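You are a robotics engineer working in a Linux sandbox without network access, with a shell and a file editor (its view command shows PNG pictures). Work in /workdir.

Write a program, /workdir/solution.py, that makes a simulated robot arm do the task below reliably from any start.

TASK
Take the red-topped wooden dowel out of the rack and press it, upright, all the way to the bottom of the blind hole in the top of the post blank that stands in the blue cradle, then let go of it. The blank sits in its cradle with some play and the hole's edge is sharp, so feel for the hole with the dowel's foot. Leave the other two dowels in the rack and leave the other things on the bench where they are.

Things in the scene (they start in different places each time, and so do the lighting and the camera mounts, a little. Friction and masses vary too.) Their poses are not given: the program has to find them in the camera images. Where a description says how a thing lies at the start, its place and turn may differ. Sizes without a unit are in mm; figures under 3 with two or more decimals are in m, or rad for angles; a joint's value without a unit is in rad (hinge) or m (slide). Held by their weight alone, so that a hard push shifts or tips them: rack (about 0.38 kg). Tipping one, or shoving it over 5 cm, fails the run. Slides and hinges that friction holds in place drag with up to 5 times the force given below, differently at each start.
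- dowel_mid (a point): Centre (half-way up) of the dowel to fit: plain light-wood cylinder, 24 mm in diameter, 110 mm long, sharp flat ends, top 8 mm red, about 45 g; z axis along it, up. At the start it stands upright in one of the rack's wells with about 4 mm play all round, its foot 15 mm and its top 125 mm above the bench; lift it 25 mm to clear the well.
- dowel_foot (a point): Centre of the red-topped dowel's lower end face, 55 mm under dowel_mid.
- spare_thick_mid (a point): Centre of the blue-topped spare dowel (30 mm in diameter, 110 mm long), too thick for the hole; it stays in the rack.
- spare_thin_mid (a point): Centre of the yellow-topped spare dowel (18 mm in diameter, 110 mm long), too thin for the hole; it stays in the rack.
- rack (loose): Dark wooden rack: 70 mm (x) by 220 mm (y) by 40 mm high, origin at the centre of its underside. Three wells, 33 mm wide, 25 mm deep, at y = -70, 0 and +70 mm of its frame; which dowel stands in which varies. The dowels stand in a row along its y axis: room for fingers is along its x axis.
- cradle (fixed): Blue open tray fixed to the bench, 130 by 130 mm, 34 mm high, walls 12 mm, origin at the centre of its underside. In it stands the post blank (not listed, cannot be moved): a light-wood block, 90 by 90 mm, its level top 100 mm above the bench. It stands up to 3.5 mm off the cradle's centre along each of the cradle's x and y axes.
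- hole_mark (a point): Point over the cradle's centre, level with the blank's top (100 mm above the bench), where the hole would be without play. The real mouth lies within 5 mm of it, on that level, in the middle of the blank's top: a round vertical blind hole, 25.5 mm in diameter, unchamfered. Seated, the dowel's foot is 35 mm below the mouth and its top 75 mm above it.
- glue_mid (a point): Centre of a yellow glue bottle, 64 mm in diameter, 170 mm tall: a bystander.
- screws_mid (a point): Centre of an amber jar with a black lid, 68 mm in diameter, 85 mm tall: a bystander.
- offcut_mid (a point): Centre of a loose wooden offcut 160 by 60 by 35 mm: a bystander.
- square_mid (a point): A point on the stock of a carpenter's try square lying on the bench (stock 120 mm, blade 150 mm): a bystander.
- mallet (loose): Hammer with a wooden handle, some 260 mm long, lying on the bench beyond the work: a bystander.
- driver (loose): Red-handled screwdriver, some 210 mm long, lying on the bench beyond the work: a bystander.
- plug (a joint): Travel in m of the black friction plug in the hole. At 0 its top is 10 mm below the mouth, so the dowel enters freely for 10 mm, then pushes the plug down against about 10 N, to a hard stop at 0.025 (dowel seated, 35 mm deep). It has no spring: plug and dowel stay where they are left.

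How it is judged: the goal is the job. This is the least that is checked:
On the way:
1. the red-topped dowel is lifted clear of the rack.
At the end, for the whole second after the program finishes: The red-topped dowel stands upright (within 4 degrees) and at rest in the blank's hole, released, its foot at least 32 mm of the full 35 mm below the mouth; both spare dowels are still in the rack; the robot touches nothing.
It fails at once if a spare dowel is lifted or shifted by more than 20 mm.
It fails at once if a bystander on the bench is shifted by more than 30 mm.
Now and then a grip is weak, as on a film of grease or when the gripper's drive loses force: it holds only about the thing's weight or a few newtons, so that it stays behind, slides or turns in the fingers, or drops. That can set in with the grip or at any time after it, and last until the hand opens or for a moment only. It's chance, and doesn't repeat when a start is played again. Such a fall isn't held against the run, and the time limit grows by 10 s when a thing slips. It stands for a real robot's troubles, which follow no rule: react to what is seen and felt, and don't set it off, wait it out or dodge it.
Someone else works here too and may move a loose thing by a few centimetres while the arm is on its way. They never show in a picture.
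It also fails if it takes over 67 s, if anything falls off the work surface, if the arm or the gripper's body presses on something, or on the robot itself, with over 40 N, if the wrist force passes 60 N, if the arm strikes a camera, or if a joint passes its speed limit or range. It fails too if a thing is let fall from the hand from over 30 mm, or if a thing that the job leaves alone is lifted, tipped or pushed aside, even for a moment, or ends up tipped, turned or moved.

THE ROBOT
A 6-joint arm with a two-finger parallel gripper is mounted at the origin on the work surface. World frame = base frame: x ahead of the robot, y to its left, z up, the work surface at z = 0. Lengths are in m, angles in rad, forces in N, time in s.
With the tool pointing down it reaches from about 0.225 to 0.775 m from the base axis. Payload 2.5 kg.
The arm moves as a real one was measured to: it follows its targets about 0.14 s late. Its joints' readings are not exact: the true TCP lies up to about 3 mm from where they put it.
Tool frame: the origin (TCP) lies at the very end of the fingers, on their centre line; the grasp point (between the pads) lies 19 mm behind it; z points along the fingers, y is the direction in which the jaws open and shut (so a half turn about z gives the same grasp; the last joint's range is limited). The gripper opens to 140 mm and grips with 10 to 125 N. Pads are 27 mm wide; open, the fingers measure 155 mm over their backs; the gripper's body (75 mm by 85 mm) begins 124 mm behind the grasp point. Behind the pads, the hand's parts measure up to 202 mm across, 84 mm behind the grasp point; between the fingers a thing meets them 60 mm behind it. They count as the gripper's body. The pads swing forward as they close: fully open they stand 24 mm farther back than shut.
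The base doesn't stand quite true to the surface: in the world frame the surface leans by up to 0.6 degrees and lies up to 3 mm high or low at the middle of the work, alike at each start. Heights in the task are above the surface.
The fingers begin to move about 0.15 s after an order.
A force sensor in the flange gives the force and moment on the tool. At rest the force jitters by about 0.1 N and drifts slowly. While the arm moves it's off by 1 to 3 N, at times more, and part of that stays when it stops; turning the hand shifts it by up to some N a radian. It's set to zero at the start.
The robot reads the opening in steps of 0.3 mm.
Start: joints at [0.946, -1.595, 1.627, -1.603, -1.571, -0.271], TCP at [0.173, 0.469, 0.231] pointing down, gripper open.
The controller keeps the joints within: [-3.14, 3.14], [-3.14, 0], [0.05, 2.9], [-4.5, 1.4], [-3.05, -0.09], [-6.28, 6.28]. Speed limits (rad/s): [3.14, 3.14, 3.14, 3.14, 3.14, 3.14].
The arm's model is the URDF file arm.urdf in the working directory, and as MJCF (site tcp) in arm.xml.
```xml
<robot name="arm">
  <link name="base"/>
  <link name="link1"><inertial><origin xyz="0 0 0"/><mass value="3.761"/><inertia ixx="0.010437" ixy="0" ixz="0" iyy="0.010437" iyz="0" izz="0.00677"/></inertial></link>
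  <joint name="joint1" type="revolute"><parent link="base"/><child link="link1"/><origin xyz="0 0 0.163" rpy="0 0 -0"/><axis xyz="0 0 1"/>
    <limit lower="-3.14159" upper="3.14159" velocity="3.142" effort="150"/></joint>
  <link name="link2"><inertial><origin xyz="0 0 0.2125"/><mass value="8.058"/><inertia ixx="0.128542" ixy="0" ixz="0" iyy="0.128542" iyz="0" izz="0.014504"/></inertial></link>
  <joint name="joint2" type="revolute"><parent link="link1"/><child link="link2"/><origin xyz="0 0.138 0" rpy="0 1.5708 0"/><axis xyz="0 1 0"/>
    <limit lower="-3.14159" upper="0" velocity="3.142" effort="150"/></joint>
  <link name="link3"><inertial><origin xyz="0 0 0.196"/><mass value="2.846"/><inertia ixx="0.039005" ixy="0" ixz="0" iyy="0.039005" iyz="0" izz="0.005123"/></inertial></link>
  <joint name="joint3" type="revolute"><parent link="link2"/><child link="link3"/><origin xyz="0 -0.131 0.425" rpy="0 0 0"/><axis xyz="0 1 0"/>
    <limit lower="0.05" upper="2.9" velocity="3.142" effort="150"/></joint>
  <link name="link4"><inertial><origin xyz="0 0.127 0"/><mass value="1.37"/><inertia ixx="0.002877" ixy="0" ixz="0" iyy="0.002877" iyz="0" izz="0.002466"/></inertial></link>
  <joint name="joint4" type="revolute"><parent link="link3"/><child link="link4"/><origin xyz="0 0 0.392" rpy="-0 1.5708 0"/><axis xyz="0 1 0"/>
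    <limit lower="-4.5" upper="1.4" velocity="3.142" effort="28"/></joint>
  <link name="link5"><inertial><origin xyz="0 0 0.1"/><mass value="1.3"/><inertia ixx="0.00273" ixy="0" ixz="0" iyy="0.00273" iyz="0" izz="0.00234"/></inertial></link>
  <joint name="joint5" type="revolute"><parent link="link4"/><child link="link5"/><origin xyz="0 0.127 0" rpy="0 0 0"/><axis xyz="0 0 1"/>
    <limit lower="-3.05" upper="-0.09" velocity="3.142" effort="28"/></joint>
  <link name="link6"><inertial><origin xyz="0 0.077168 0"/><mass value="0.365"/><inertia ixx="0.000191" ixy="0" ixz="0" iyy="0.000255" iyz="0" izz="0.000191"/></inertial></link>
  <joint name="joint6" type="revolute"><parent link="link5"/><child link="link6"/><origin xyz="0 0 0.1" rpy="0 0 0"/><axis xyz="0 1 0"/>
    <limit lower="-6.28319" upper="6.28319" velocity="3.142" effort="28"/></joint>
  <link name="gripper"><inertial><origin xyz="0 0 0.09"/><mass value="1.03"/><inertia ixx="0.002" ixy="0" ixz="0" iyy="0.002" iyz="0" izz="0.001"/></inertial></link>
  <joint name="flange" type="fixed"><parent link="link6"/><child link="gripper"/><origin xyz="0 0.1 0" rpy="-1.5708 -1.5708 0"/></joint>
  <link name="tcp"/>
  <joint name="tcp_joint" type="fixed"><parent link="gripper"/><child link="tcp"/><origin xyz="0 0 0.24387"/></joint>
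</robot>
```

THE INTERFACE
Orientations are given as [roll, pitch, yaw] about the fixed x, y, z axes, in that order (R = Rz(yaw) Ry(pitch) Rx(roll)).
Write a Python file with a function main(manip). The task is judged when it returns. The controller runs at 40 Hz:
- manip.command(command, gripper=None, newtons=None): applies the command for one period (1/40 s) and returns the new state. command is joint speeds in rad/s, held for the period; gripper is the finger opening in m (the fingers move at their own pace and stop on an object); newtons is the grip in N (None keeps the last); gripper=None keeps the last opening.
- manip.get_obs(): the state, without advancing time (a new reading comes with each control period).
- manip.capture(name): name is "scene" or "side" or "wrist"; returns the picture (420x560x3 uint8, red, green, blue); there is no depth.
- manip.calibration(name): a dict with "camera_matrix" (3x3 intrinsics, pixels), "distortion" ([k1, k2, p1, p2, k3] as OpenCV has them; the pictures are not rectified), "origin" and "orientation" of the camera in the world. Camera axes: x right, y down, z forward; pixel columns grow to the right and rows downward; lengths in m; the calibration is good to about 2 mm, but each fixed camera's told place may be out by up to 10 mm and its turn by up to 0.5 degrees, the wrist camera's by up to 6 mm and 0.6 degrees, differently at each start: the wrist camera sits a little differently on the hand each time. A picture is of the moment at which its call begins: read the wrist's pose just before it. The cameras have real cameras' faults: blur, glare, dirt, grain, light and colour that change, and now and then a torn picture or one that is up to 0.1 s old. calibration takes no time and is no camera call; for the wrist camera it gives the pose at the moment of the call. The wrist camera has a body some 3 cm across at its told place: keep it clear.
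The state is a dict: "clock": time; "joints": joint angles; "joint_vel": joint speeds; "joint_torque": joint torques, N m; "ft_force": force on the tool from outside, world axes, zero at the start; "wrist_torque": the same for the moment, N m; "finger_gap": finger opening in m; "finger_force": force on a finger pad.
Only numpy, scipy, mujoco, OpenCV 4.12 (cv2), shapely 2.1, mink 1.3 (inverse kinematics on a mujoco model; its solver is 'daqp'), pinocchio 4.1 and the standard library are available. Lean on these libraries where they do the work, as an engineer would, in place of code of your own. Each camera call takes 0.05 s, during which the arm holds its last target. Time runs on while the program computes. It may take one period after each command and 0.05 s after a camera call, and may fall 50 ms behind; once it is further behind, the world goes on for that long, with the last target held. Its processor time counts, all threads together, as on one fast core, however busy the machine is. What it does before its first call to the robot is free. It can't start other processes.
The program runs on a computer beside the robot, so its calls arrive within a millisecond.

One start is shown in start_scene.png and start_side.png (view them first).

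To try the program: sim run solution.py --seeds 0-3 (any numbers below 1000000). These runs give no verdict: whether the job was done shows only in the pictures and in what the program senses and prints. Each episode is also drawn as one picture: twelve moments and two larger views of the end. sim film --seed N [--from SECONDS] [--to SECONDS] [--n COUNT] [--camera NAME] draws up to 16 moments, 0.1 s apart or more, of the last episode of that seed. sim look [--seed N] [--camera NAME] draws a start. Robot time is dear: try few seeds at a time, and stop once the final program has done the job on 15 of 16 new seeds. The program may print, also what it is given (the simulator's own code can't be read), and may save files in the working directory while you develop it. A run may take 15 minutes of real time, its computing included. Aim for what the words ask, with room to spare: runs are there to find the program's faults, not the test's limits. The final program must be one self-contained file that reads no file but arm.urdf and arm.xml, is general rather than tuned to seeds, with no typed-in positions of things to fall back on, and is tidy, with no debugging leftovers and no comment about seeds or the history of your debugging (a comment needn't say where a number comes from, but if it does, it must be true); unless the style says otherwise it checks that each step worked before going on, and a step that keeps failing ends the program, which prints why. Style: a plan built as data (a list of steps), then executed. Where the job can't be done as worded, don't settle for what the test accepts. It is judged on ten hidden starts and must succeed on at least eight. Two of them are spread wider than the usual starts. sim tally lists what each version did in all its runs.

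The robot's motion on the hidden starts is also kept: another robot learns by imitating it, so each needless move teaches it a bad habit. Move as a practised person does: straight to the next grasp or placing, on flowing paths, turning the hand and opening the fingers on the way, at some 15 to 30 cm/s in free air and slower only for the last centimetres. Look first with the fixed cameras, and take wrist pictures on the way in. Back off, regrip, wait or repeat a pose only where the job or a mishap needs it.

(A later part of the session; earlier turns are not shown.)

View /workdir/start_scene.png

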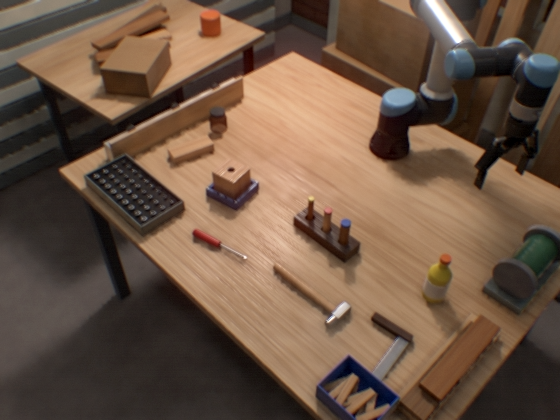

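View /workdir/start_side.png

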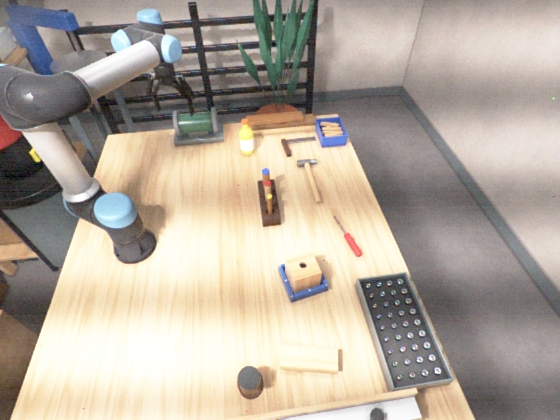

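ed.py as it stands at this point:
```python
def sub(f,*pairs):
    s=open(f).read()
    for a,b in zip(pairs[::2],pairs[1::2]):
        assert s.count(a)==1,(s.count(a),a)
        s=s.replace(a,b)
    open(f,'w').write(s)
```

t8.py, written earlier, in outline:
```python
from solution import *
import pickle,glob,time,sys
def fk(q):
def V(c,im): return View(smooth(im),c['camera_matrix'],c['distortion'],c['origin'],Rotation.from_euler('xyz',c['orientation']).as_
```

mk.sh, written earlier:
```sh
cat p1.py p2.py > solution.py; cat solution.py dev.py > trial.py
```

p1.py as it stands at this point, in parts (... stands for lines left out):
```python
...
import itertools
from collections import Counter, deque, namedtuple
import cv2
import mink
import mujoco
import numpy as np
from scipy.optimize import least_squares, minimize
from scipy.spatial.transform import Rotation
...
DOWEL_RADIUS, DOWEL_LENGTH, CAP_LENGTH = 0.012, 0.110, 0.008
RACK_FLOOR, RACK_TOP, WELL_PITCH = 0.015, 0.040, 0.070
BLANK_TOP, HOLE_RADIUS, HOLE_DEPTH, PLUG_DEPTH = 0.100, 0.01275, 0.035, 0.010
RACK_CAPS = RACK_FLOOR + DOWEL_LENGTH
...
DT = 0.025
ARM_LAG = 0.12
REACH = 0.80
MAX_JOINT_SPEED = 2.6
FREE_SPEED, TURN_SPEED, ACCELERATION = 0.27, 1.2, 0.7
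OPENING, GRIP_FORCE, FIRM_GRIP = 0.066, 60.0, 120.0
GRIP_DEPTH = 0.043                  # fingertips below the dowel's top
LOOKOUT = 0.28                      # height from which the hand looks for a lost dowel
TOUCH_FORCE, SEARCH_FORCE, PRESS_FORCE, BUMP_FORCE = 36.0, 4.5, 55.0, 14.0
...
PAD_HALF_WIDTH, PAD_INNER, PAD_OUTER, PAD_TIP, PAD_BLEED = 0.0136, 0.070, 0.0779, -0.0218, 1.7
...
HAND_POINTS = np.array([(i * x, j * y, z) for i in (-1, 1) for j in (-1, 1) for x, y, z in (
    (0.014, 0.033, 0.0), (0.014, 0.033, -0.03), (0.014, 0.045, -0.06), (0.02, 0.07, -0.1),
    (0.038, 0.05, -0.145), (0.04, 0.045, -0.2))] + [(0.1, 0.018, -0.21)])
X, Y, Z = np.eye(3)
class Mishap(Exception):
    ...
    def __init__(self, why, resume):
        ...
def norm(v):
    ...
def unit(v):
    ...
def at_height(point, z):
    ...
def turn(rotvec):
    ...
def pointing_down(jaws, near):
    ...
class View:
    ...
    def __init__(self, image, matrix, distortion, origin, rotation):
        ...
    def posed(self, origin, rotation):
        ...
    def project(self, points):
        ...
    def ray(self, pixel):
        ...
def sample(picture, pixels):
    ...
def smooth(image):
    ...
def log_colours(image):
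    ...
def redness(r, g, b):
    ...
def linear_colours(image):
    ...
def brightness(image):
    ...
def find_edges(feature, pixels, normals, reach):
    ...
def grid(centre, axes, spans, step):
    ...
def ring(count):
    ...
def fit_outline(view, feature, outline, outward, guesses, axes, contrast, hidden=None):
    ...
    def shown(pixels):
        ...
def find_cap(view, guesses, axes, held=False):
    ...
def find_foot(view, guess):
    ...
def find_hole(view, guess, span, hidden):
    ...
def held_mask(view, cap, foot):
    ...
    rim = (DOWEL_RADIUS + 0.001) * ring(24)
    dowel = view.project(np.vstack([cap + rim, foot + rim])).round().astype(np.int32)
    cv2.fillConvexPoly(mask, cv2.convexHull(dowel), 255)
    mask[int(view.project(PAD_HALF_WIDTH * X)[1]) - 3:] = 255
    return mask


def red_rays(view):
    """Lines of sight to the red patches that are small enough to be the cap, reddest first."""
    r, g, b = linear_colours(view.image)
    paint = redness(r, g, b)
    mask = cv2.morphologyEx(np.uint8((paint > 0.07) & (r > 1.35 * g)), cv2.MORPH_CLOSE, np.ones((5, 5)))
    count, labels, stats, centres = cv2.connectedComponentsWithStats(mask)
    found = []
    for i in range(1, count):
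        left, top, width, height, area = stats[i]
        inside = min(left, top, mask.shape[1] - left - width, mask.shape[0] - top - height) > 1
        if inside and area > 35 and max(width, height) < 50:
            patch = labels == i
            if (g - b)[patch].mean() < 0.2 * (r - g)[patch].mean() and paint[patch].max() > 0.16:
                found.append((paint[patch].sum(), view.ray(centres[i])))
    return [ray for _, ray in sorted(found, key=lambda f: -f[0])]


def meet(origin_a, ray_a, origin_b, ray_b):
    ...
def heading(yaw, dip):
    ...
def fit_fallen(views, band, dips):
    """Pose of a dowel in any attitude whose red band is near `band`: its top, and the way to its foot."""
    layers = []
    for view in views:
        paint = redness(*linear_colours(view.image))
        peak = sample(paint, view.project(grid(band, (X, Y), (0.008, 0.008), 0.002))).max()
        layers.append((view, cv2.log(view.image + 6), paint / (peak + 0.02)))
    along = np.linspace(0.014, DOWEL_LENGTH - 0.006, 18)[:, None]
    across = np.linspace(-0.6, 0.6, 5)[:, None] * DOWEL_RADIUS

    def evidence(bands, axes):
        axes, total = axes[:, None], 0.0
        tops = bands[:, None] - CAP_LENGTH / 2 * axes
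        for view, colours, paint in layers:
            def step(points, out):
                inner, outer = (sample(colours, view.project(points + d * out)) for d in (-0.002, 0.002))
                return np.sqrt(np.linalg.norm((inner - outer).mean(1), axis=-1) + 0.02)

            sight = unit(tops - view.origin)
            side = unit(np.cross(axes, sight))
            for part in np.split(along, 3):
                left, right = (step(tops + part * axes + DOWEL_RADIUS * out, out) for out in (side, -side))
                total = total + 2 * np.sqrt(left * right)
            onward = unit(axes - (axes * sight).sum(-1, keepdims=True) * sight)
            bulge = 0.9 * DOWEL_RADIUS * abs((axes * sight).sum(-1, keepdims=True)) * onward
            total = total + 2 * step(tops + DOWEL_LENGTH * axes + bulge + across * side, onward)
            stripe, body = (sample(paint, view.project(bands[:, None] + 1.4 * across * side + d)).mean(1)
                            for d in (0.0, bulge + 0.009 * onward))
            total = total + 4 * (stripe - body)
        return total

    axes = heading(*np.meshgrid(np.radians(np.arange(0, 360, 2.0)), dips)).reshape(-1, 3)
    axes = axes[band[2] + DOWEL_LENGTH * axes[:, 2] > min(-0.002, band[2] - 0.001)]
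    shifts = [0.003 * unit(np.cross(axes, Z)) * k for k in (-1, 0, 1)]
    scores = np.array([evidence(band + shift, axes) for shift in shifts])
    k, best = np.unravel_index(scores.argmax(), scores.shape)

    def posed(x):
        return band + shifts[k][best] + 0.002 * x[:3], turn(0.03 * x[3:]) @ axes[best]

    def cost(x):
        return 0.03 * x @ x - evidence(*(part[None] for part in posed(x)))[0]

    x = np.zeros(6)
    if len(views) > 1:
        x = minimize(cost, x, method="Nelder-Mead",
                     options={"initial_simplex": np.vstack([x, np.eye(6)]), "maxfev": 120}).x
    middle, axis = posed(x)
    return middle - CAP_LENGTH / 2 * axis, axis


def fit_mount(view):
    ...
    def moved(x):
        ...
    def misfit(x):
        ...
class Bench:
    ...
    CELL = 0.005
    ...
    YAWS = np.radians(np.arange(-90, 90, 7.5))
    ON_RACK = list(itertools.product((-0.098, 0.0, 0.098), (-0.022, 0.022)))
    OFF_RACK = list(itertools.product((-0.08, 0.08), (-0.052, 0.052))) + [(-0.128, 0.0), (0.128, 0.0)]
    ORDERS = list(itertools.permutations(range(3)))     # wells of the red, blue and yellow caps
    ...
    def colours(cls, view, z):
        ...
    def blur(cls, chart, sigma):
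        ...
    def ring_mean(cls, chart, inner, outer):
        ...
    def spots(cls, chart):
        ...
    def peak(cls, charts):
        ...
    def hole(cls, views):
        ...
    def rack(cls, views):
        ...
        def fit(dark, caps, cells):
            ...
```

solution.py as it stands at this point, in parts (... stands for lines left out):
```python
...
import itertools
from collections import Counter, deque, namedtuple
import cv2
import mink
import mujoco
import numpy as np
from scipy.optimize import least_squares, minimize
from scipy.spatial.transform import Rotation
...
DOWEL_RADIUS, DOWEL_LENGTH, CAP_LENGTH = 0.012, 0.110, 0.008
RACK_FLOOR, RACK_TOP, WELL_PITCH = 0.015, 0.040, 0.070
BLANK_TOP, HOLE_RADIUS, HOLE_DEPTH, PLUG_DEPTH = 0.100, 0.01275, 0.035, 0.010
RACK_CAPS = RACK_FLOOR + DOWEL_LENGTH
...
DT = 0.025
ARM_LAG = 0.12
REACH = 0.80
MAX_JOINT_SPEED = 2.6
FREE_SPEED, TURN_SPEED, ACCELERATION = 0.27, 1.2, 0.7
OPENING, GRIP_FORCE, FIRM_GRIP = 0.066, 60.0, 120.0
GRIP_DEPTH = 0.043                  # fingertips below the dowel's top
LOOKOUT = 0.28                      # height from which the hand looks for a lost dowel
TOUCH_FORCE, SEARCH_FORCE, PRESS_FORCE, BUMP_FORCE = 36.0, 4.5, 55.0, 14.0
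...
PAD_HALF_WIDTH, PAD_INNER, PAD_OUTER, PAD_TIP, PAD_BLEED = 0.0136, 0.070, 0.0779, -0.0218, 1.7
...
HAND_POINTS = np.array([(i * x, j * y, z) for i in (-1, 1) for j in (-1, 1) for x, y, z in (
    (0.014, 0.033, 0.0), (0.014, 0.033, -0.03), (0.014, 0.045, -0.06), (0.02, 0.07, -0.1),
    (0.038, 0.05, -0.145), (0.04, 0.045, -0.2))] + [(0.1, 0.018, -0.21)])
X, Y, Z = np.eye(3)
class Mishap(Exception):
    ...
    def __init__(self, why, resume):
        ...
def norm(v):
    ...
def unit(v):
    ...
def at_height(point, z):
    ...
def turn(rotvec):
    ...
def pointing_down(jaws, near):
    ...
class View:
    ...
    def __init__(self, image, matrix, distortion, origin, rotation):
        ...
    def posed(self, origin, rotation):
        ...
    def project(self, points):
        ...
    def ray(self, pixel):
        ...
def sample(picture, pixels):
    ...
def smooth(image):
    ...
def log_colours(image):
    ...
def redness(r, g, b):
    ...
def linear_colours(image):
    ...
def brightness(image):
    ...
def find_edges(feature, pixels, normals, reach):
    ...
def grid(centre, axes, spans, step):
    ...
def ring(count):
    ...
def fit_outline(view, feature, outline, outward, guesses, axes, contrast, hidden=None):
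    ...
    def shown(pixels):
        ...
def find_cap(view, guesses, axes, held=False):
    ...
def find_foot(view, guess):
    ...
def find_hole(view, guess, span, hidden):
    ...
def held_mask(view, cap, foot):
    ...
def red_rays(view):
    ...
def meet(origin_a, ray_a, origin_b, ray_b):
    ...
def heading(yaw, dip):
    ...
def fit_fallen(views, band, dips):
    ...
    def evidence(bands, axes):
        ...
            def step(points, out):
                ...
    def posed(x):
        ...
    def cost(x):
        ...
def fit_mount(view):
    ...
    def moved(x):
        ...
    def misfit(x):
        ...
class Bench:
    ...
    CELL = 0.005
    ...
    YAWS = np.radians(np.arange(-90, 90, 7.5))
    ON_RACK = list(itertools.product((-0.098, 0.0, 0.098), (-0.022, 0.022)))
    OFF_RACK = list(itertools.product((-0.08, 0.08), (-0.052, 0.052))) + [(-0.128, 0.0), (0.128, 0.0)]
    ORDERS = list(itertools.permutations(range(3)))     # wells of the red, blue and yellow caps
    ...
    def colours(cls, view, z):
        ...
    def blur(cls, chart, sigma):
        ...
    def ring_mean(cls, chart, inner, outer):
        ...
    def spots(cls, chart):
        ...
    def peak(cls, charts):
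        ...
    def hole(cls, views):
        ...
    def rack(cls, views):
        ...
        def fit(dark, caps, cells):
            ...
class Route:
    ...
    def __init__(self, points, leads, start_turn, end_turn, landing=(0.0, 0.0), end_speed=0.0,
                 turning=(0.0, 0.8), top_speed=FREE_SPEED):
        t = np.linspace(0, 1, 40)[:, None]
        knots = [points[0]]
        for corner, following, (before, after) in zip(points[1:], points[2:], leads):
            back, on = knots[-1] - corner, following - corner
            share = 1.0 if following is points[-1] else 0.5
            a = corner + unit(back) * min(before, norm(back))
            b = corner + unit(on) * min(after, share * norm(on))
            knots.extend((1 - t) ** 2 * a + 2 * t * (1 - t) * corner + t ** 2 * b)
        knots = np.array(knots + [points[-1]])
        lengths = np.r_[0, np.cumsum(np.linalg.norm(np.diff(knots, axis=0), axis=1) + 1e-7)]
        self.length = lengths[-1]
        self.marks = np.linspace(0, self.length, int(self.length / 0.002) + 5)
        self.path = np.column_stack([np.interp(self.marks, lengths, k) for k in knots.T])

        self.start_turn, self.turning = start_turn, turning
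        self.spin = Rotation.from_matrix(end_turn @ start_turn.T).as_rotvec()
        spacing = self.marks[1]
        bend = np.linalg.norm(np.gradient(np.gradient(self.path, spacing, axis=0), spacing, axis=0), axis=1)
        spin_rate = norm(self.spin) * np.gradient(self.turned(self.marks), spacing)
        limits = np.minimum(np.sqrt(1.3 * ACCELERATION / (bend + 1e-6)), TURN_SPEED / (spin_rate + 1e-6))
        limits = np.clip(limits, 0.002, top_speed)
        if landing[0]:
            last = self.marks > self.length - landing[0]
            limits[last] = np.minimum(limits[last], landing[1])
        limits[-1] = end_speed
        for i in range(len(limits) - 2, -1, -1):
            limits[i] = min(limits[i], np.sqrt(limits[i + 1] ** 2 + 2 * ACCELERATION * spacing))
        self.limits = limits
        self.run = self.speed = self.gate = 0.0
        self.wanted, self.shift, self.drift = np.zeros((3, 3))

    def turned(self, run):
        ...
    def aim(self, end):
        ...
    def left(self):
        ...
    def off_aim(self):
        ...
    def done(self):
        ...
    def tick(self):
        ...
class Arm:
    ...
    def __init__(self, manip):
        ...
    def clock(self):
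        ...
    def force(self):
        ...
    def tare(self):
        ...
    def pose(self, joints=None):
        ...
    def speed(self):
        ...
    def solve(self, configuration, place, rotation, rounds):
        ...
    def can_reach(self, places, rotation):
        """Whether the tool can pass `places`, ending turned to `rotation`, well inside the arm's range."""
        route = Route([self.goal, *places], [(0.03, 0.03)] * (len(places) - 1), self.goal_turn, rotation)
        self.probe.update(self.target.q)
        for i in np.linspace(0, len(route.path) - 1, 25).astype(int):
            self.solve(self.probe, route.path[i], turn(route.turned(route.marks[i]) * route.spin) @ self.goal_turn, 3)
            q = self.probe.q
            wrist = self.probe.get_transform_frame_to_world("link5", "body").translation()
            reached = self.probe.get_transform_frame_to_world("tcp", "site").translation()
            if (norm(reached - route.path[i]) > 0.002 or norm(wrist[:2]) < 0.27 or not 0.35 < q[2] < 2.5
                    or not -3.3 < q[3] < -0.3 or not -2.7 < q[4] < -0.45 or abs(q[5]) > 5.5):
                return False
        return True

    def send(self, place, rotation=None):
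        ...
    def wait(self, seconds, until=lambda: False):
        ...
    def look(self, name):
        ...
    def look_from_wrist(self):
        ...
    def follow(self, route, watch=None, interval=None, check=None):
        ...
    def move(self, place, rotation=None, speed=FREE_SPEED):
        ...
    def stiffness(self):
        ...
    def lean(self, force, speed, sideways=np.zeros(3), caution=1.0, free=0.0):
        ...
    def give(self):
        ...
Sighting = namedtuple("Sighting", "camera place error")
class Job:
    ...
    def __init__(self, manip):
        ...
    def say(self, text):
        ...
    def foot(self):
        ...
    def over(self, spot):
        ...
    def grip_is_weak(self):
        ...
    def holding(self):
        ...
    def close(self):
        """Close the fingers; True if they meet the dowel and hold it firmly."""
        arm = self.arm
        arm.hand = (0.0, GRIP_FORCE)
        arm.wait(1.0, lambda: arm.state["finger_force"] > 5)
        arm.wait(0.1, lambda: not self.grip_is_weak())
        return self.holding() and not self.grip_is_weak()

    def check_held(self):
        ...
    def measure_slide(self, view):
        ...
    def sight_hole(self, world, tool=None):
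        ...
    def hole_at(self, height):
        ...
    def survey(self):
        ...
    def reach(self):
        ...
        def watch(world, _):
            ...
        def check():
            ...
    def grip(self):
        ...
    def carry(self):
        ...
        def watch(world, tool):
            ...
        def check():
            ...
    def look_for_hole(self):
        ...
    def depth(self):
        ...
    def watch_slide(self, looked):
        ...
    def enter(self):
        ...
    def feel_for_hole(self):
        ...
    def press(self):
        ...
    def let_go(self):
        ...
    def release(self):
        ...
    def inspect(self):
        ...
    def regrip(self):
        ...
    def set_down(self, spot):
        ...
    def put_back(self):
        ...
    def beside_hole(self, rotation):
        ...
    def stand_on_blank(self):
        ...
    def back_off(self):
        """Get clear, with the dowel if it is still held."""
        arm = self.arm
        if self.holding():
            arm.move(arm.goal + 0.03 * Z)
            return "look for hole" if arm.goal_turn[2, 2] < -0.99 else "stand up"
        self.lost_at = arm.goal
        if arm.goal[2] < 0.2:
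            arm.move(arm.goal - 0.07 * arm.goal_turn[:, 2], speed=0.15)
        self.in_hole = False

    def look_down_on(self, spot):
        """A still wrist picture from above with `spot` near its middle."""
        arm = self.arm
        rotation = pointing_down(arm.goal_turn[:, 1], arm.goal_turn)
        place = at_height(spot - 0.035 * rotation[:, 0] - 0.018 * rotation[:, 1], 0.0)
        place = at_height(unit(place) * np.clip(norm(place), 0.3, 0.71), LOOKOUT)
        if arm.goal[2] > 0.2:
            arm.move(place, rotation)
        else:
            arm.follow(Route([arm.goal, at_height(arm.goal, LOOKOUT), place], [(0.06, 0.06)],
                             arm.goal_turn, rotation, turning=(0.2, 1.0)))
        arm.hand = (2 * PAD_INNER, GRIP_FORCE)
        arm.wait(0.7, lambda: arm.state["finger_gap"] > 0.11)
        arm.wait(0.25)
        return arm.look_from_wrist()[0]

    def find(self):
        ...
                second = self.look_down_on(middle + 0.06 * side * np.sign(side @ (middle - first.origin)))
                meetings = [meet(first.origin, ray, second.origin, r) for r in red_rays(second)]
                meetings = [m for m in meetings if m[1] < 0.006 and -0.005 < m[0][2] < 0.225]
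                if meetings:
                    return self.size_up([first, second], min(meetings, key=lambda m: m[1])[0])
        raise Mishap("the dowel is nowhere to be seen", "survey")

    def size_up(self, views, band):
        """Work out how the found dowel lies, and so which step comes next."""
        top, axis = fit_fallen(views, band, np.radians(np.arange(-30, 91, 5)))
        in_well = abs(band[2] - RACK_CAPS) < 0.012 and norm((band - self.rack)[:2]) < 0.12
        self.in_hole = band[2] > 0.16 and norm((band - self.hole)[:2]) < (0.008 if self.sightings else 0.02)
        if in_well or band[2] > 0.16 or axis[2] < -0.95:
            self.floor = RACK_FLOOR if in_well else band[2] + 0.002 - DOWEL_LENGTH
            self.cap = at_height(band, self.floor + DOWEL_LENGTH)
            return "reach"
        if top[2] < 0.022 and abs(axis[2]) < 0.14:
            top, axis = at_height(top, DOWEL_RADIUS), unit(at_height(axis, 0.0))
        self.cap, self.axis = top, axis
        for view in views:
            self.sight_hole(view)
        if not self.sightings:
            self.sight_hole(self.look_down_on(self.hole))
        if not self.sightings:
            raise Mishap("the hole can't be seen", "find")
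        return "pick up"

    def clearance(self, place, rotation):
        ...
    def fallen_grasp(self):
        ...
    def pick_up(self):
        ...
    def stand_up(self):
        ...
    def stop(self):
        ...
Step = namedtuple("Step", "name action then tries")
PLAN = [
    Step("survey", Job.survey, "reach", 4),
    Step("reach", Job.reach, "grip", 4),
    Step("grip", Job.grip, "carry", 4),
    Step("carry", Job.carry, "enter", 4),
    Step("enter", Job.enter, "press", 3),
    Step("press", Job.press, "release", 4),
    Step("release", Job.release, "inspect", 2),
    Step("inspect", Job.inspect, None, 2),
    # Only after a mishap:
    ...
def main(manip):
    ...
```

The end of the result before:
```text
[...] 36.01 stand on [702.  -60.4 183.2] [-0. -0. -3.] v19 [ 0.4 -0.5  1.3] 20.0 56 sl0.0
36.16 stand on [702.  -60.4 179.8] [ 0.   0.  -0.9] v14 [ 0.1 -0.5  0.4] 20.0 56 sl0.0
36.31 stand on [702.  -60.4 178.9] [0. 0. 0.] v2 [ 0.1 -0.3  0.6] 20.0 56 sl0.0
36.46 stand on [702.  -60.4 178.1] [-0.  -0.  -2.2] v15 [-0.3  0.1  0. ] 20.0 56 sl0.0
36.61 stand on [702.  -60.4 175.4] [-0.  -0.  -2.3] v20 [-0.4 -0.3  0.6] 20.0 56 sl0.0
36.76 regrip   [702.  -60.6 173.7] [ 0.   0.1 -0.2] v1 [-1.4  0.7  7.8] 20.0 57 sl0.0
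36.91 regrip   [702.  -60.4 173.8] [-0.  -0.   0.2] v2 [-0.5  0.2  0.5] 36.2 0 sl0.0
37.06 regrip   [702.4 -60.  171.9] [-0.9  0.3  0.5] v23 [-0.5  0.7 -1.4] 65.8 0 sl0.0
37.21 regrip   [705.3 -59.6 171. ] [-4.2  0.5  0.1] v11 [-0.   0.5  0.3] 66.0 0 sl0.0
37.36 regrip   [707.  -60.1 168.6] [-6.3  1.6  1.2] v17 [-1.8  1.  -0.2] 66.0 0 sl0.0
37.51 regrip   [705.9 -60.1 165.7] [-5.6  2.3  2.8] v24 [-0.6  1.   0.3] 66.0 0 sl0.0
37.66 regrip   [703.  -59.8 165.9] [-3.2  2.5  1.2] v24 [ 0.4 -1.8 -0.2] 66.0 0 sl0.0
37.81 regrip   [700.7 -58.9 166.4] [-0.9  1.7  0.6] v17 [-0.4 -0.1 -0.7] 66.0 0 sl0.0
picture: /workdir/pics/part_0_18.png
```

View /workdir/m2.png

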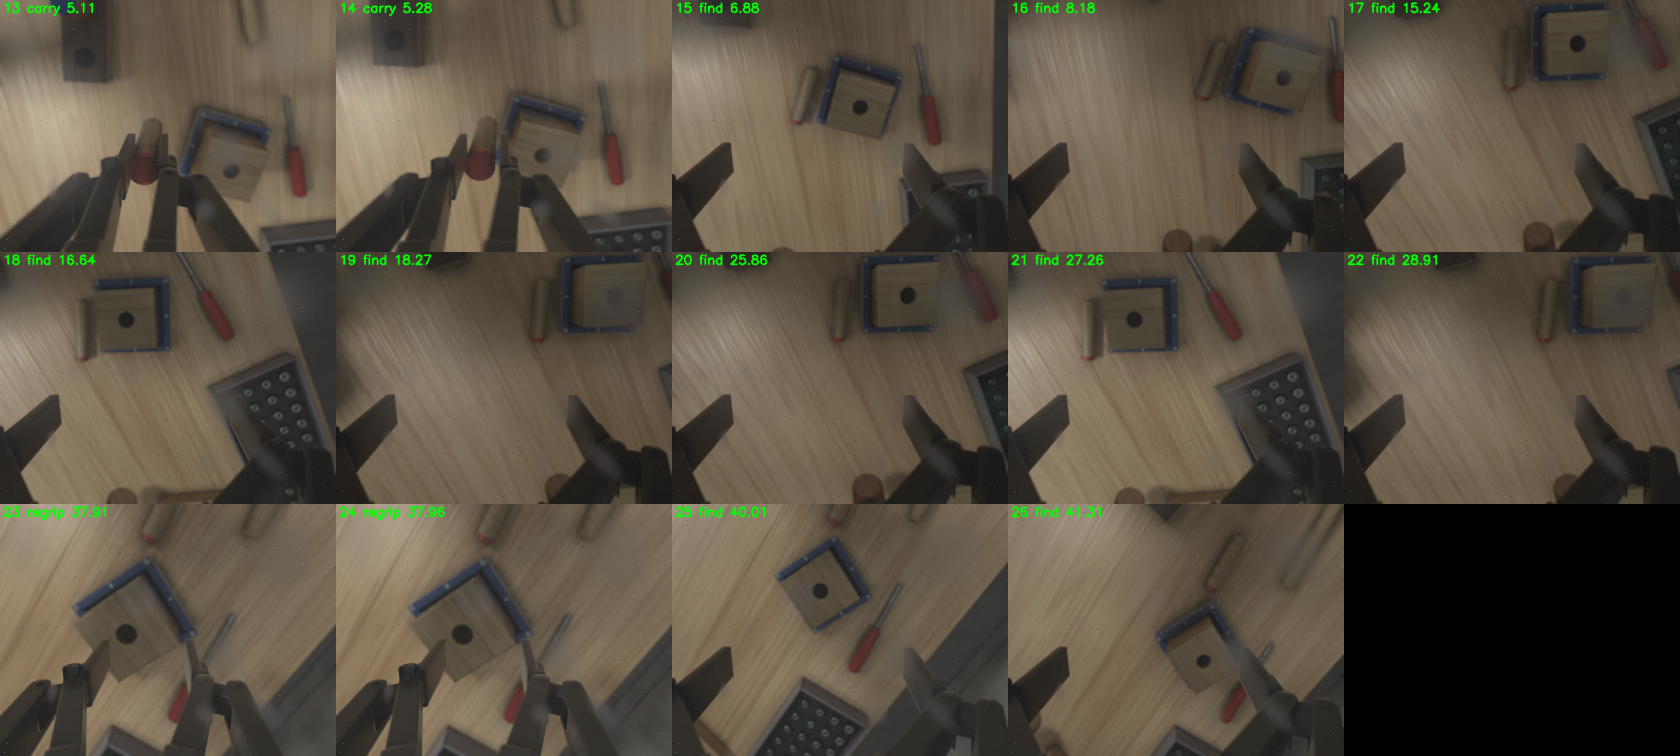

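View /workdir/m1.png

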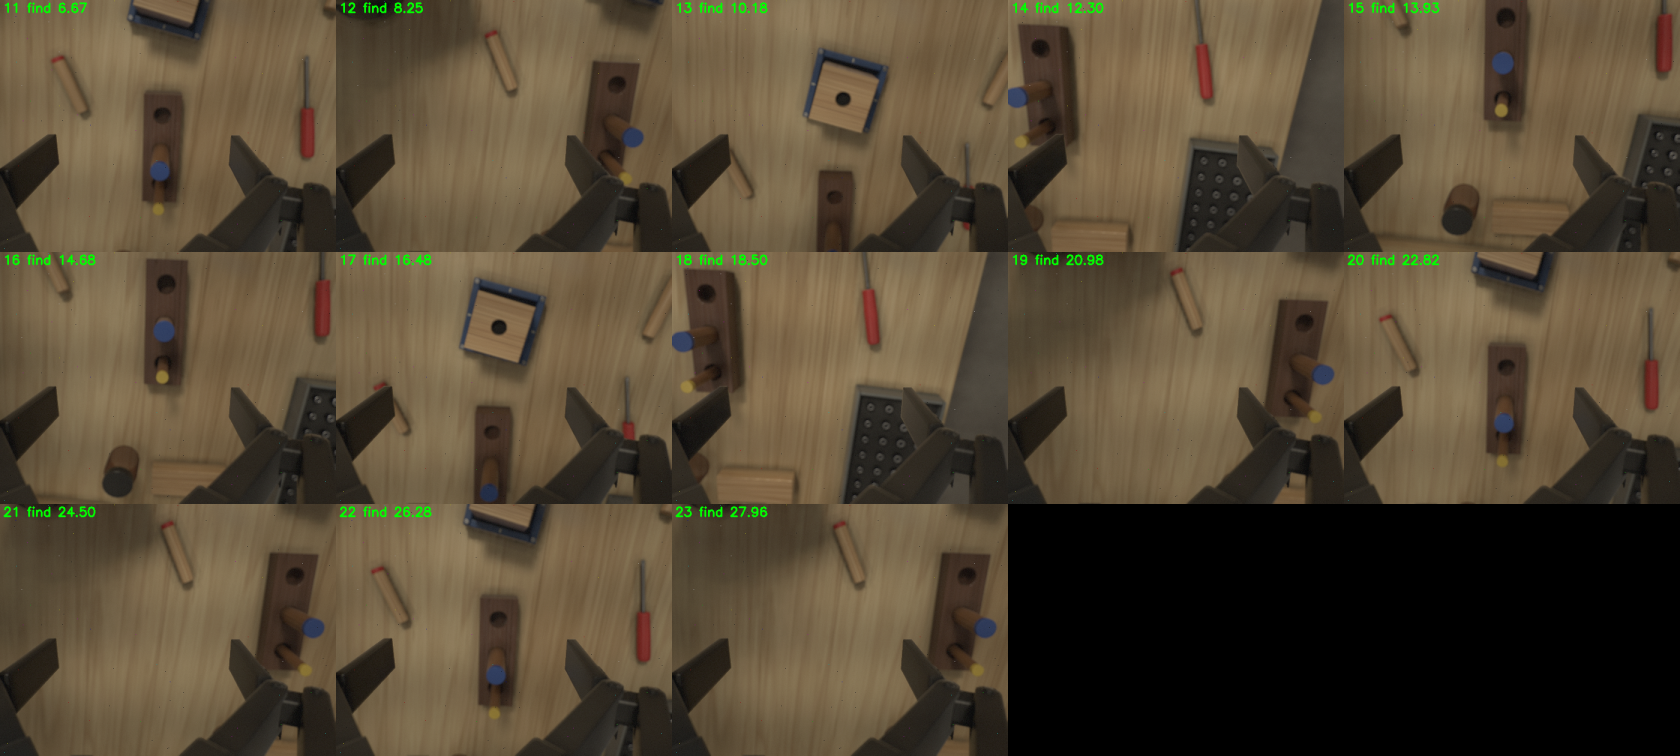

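```bash
cd /workdir; python - <<'E'
from ed import sub
sub('p1.py','''def red_rays(view):
    """Lines of sight to the red patches that are small enough to be the cap, reddest first."""
''','''def open_hand_mask(view):
    """Pixels on or next to the wide open fingers; `view` is in the tool frame."""
    mask = np.zeros(view.image.shape[:2], np.uint8)
    pad = (-0.016, 0.016), (PAD_INNER - 0.003, PAD_OUTER + 0.003), (PAD_TIP + 0.003, -0.09)
    knuckles = (-0.022, 0.022), (0.04, 0.105), (-0.082, -0.15)
    for box, side in itertools.product((pad, knuckles), (-1, 1)):
        corners = view.project(np.array(list(itertools.product(*box))) * [1, side, 1])
        cv2.fillConvexPoly(mask, cv2.convexHull(corners.round().astype(np.int32)), 255)
    return mask


def red_ray(view, hidden):
    """Line of sight to the reddest patch that is in full view and small enough to be the cap."""
''','''            if (g - b)[patch].mean() < 0.2 * (r - g)[patch].mean() and paint[patch].max() > 0.16:
                found.append((paint[patch].sum(), view.ray(centres[i])))
    return [ray for _, ray in sorted(found, key=lambda f: -f[0])]
''','''            orange = (g - b)[patch].mean() > 0.2 * (r - g)[patch].mean()
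            if paint[patch].max() > 0.16 and not orange and not hidden[patch].any():
                found.append((paint[patch].sum(), i))
    return view.ray(centres[max(found)[1]]) if found else None
''',
'''    scores = np.array([evidence(band + shift, axes) for shift in shifts])
''','''    level = abs(axes[:, 2]) < 0.01      # by far the likeliest, above all with the band on the bench
    scores = np.array([evidence(band + shift, axes) for shift in shifts]) + level * (3.0 if band[2] < 0.024 else 0.8)
''','''        return band + shifts[k][best] + 0.002 * x[:3], turn(0.03 * x[3:]) @ axes[best]
''','''        tilt = 0.0 if level[best] else x[4]
        swing = turn(0.03 * (x[3] * Z + tilt * unit(np.cross(Z, axes[best]))))
        return band + shifts[k][best] + 0.002 * x[:3], swing @ axes[best]
''','x = np.zeros(6)','x = np.zeros(5)','np.eye(6)])','np.eye(5)])')
s=open('p2.py').read()
a=s.index("        return arm.look_from_wrist()[0]\n\n    def find"); b=s.index("    def size_up")
s=s[:a]+'''        world, tool = arm.look_from_wrist()
        hidden = open_hand_mask(tool)
        ray = red_ray(world, hidden)
        for _ in range(patience):
            if ray is None:
                break
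            arm.wait(0.3)
            world, before = arm.look_from_wrist()[0], ray
            ray = red_ray(world, hidden)
            if ray is not None and norm(ray - before) < 0.002:
                break
        return world, ray

    def find(self):
        """Look round for the dowel and take its pose from two wrist pictures."""
        ahead = self.arm.goal_turn[:, 0]
        for spot in [self.lost_at + d * ahead for d in (0.0, 0.17, -0.17)] + [self.rack, self.hole]:
            first, ray = self.look_down_on(spot, patience=12)
            if ray is None:
                continue
            top, axis = fit_fallen([first], first.origin + ray * (0.015 - first.origin[2]) / ray[2], [0.0])
            middle, side = top + 0.02 * axis, np.cross(axis, Z)
            side *= np.sign(side @ (middle - first.origin))
            for step in (0.06, -0.09):
                second, other = self.look_down_on(middle + step * side)
                if other is not None and abs(side @ (second.origin - first.origin)) > 0.04:
                    band, miss = meet(first.origin, ray, second.origin, other)
                    if miss < 0.006 and -0.005 < band[2] < 0.225:
                        self.lost_at = band
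                        return self.size_up([first, second], band)
        raise Mishap("the dowel is nowhere to be seen", "survey")

'''+s[b:]
open('p2.py','w').write(s)
sub('p2.py','''    def look_down_on(self, spot):
        """A still wrist picture from above with `spot` near its middle."""
''','''    def look_down_on(self, spot, patience=0):
        """A wrist picture from above with `spot` near its middle, and the line of sight to the cap.

        Up to `patience` more pictures are taken while the dowel is still rolling.
        """
''','self.look_down_on(self.hole))','self.look_down_on(self.hole)[0])',
'''        if top[2] < 0.022 and abs(axis[2]) < 0.14:
            top, axis = at_height(top, DOWEL_RADIUS), unit(at_height(axis, 0.0))
''','''        if top[2] < 0.022:
            top = at_height(top, DOWEL_RADIUS)
''',
'''        arm.wait(1.0, lambda: arm.state["finger_force"] > 5)
''','''        arm.wait(1.0, lambda: arm.state["finger_force"] > 5 and arm.state["finger_gap"] < 0.0245)
''','norm(wrist[:2]) < 0.27 or not 0.35 < q[2] < 2.5','norm(wrist[:2]) < 0.22 or not 0.35 < q[2] < 2.65','-3.3 < q[3] < -0.3','-3.6 < q[3] < -0.3',
'''        self.length = lengths[-1]
''','''        self.start_turn, self.turning = start_turn, turning
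        self.spin = Rotation.from_matrix(end_turn @ start_turn.T).as_rotvec()
        lengths *= max(1.0, 0.1 * norm(self.spin) / lengths[-1])        # a turn on the spot takes time too
        self.length = lengths[-1]
''','''
        self.start_turn, self.turning = start_turn, turning
        self.spin = Rotation.from_matrix(end_turn @ start_turn.T).as_rotvec()
        spacing''','''
        spacing''',
'''        self.lost_at = arm.goal
        if arm.goal[2] < 0.2:''','''        self.lost_at = arm.goal
        if arm.goal[2] < 0.2:''')
E
sh mk.sh; python - <<'E'
from t8 import *
log,pics=pickle.load(open('d/r21949411.pkl','rb'))
p,R=fk(pics[0][2]['joints']); v=V(*pics[0][3:]); mt=fit_mount(v.posed(R.T@(v.origin-p),R.T@v.rotation))
im=pics[13][4][...,::-1].copy(); im[open_hand_mask(mt)>0,1]+=60; cv2.imwrite('m1.png',im)
E
sim run drop.py --seeds 16-21 | grep -v -e drawn 
```

View /workdir/m1.png

```text
seed 16: ran (26.64 s, 1.02 s of it while the program computed)
  peaks (forces smoothed over 0.04 s; joint_speed as a share of its limit): {'wrist_N': 27.33, 'joint_speed': 0.5}
  printed:
      0.0 s  survey
      0.0 s  reach
        [558.48 211.97 125.  ] [ 526.05 -134.75  100.  ] [  87.8    18.41 -220.  ]
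      3.6 s  grip
        [549.93 210.75 125.  ]
      3.9 s  carry
       FORCED DROP 6.0417 0.97 [ 0.53 -0.13  0.23]
      6.2 s  carry: the dowel has left the fingers
      6.2 s  back off
      6.2 s  find
      9.5 s  pick up
        lying [ 453.25 -201.38   12.  ] [-0.98 -0.22  0.  ]
     14.1 s  stand up
     16.7 s  stand on blank
     17.6 s  regrip
     19.6 s  grip
        [ 538.53 -158.18  210.  ]
     20.0 s  carry
     21.7 s  enter
       aim foot [ 0.97 -0.11 67.18] cap [  0.97  -0.11 -42.82] hole [ 521.   -134.89  100.  ] [((0.1, 0.5), 1.5), ((0.1, -0.3), 0.7), ((0.0, -0.1), 0.9), ((-0.1, -0.1), 0.6), ((0.0, 0.0), 0.4), ((0.1, 0.0), 0.4), ((0.0, 0.0), 0.4), ((-0.2, 0.0), 0.5)]
     22.9 s  press
       foot-aim (tool) [ 0.1   0.18 10.56]
     24.1 s  seated: the plug went down 24.8 mm against 13 N
     24.1 s  release
       foot-aim (tool) [ 0.15  0.39 35.39] [-5.53  2.61 29.25]
     25.3 s  inspect
     25.3 s  done
    d/r21969365.pkl
seed 17: ran (19.51 s, 0.78 s of it while the program computed)
  peaks (forces smoothed over 0.04 s; joint_speed as a share of its limit): {'wrist_N': 4.38, 'joint_speed': 0.35}
  printed:
      0.0 s  survey
      0.0 s  reach
        [ 476.59 -128.33  125.  ] [458.48  82.83 100.  ] [  80.88   17.65 -219.79]
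      3.8 s  grip
        [ 465.95 -127.31  125.  ]
      4.1 s  carry
       FORCED DROP 4.9667 0.15 [ 0.46 -0.1   0.23]
      5.2 s  carry: the dowel has left the fingers
      5.2 s  back off
      5.2 s  find
     12.1 s  pick up
        lying [ 232.63 -141.97   12.  ] [ 0.73 -0.69  0.  ]
     12.1 s  pick up: there is no way to grasp the fallen dowel
     12.1 s  find
     15.4 s  pick up
        lying [ 232.3  -141.74   12.  ] [ 0.76 -0.65  0.  ]
     15.4 s  pick up: there is no way to grasp the fallen dowel
     15.4 s  find
     17.8 s  pick up
        lying [ 232.66 -141.29   12.  ] [ 0.72 -0.69  0.  ]
     17.8 s  pick up: there is no way to grasp the fallen dowel
     17.8 s  giving up: 'pick up' failed 3 times
    d/r21966031.pkl
seed 18: ran (31.77 s, 0.6 s of it while the program computed)
  peaks (forces smoothed over 0.04 s; joint_speed as a share of its limit): {'wrist_N': 23.3, 'joint_speed': 0.73}
  printed:
      0.0 s  survey
      0.0 s  reach
        [486.84 131.09 125.  ] [682.95 -65.   100.  ] None
      3.2 s  grip
        [473.6  114.51 125.  ]
      3.5 s  carry
       FORCED DROP 4.4 0.15 [0.51 0.09 0.23]
      4.6 s  carry: the dowel has left the fingers
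      4.6 s  back off
      4.6 s  find
      7.7 s  pick up
        lying [571.58 -68.31  30.1 ] [-0.26  0.97  0.  ]
     12.0 s  pick up: the fingers didn't get hold of the dowel
     12.0 s  back off
     12.8 s  find
     16.0 s  pick up
        lying [566.41 -71.34  12.  ] [-0.18  0.98  0.  ]
     19.9 s  stand up
     22.4 s  stand on blank
     23.1 s  regrip
     24.9 s  grip
        [705.98 -65.17 210.  ]
     25.4 s  carry
     27.1 s  enter
       aim foot [-1.17  1.27 67.19] cap [ -2.97   0.93 -42.81] hole [681.63 -81.04 100.  ] [((-0.5, -2.2), 1.5), ((0.2, -0.9), 1.5), ((-0.5, -0.6), 1.5), ((0.3, -0.7), 0.7), ((0.0, -0.4), 0.9), ((-0.3, -0.1), 0.6), ((-0.1, 0.2), 0.4), ((0.1, 0.3), 0.4), ((-0.1, 0.2), 0.4), ((0.5, -0.3), 0.6)]
     28.1 s  press
       foot-aim (tool) [-0.02 -0.   10.19]
     29.2 s  seated: the plug went down 25.0 mm against 11 N
     29.2 s  release
       foot-aim (tool) [-0.59  0.04 35.3 ] [-3.98  0.   26.  ]
     30.4 s  inspect
     30.4 s  done
    d/r21969497.pkl
seed 19: ran (19.76 s, 1.06 s of it while the program computed)
  peaks (forces smoothed over 0.04 s; joint_speed as a share of its limit): {'wrist_N': 29.57, 'joint_speed': 0.22}
  printed:
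      0.0 s  survey
      0.0 s  reach
        [525.   250.53 125.  ] [ 414.82 -132.59  100.  ] [  85.94   20.24 -223.09]
      3.0 s  grip
        [525.37 253.36 125.  ]
      3.4 s  carry
       FORCED DROP 3.725 -1 [0.53 0.25 0.13]
      4.0 s  carry: the dowel has left the fingers
      4.0 s  back off
      4.7 s  find
      8.4 s  reach
        [521.99 255.17 125.  ] [ 414.82 -132.59  100.  ] [  85.94   20.24 -223.09]
     10.9 s  grip
        [525.23 252.99 125.  ]
     11.2 s  carry
     14.5 s  enter
       aim foot [ 1.15  0.31 67.2 ] cap [  0.76   0.57 -42.8 ] hole [ 416.25 -129.53  100.  ] [((-0.2, -0.3), 0.5), ((0.1, 0.0), 0.4), ((-0.0, 0.1), 0.4), ((0.0, 0.3), 0.8)]
     15.8 s  press
       foot-aim (tool) [-0.07  0.06  8.69]
     17.2 s  seated: the plug went down 25.0 mm against 12 N
     17.2 s  release
       foot-aim (tool) [-0.32  0.31 33.8 ] [-5.51  2.88 30.8 ]
     18.4 s  inspect
     18.4 s  done
    d/r21968790.pkl
seed 20: ran (27.0 s, 0.72 s of it while the program computed)
  peaks (forces smoothed over 0.04 s; joint_speed as a share of its limit): {'wrist_N': 28.65, 'joint_speed': 0.5}
  printed:
      0.0 s  survey
      0.0 s  reach
        [533.21  78.02 125.  ] [ 453.92 -248.92  100.  ] [  84.35   17.84 -220.23]
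      3.8 s  grip
        [527.67  87.79 125.  ]
      4.1 s  carry
       FORCED DROP 5.625 0.6 [ 0.48 -0.12  0.24]
      5.8 s  carry: the dowel has left the fingers
      5.8 s  back off
      5.8 s  find
     10.2 s  pick up
        lying [434.73 -37.49  12.  ] [ 0.4  -0.92  0.  ]
     14.7 s  stand up
     17.2 s  stand on blank
     18.0 s  regrip
     19.9 s  grip
        [ 479.74 -234.49  210.  ]
     20.2 s  carry
     21.9 s  enter
       aim foot [ 3.44 -0.04 66.99] cap [  3.44  -0.04 -43.01] hole [ 453.37 -241.08  100.  ] [((0.6, -0.6), 1.5), ((0.4, -1.3), 1.5), ((0.2, -0.3), 0.7), ((-0.0, -0.3), 0.9), ((-0.0, -0.3), 0.6), ((-0.1, -0.1), 0.4), ((-0.0, 0.3), 0.4), ((-0.0, 0.3), 0.4), ((0.1, 0.0), 0.6)]
     23.2 s  press
       foot-aim (tool) [-0.12  0.02 10.7 ]
     24.5 s  seated: the plug went down 25.1 mm against 12 N
     24.5 s  release
       foot-aim (tool) [-0.82  0.09 35.87] [-4.83  3.01 30.13]
     25.6 s  inspect
     25.6 s  done
    d/r21974490.pkl
seed 21: ran (26.22 s, 0.37 s of it while the program computed)
  peaks (forces smoothed over 0.04 s; joint_speed as a share of its limit): {'wrist_N': 50.11, 'joint_speed': 0.28}
  printed:
      0.0 s  survey
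      0.0 s  reach
        [476.19 -61.99 125.  ] [662.42  82.42 100.  ] [  82.76   17.59 -221.48]
      3.5 s  grip
        [475.31 -46.7  125.  ]
      3.9 s  carry
      4.1 s  carry: the grip is giving way
      4.1 s  put back
      4.6 s  regrip
      5.4 s  grip
        [475.85 -47.   125.  ]
      5.8 s  carry
       FORCED DROP 6.65 0.15 [ 0.51 -0.03  0.23]
      6.9 s  carry: the dowel has left the fingers
      6.9 s  back off
      6.9 s  find
     10.0 s  pick up
        lying [574.48 126.77  12.  ] [-0.23 -0.97  0.  ]
     12.2 s  pick up: the hand bumped into something
     12.2 s  back off
     12.9 s  find
     16.2 s  pick up
        lying [574.48 125.44  12.  ] [-0.23 -0.97  0.  ]
     18.3 s  pick up: the hand bumped into something
     18.3 s  back off
     19.1 s  find
     22.4 s  pick up
        lying [574.81 126.08  12.  ] [-0.23 -0.97  0.  ]
     24.9 s  pick up: the hand bumped into something
     24.9 s  giving up: 'pick up' failed 3 times
    d/r21977799.pkl
6 run
```

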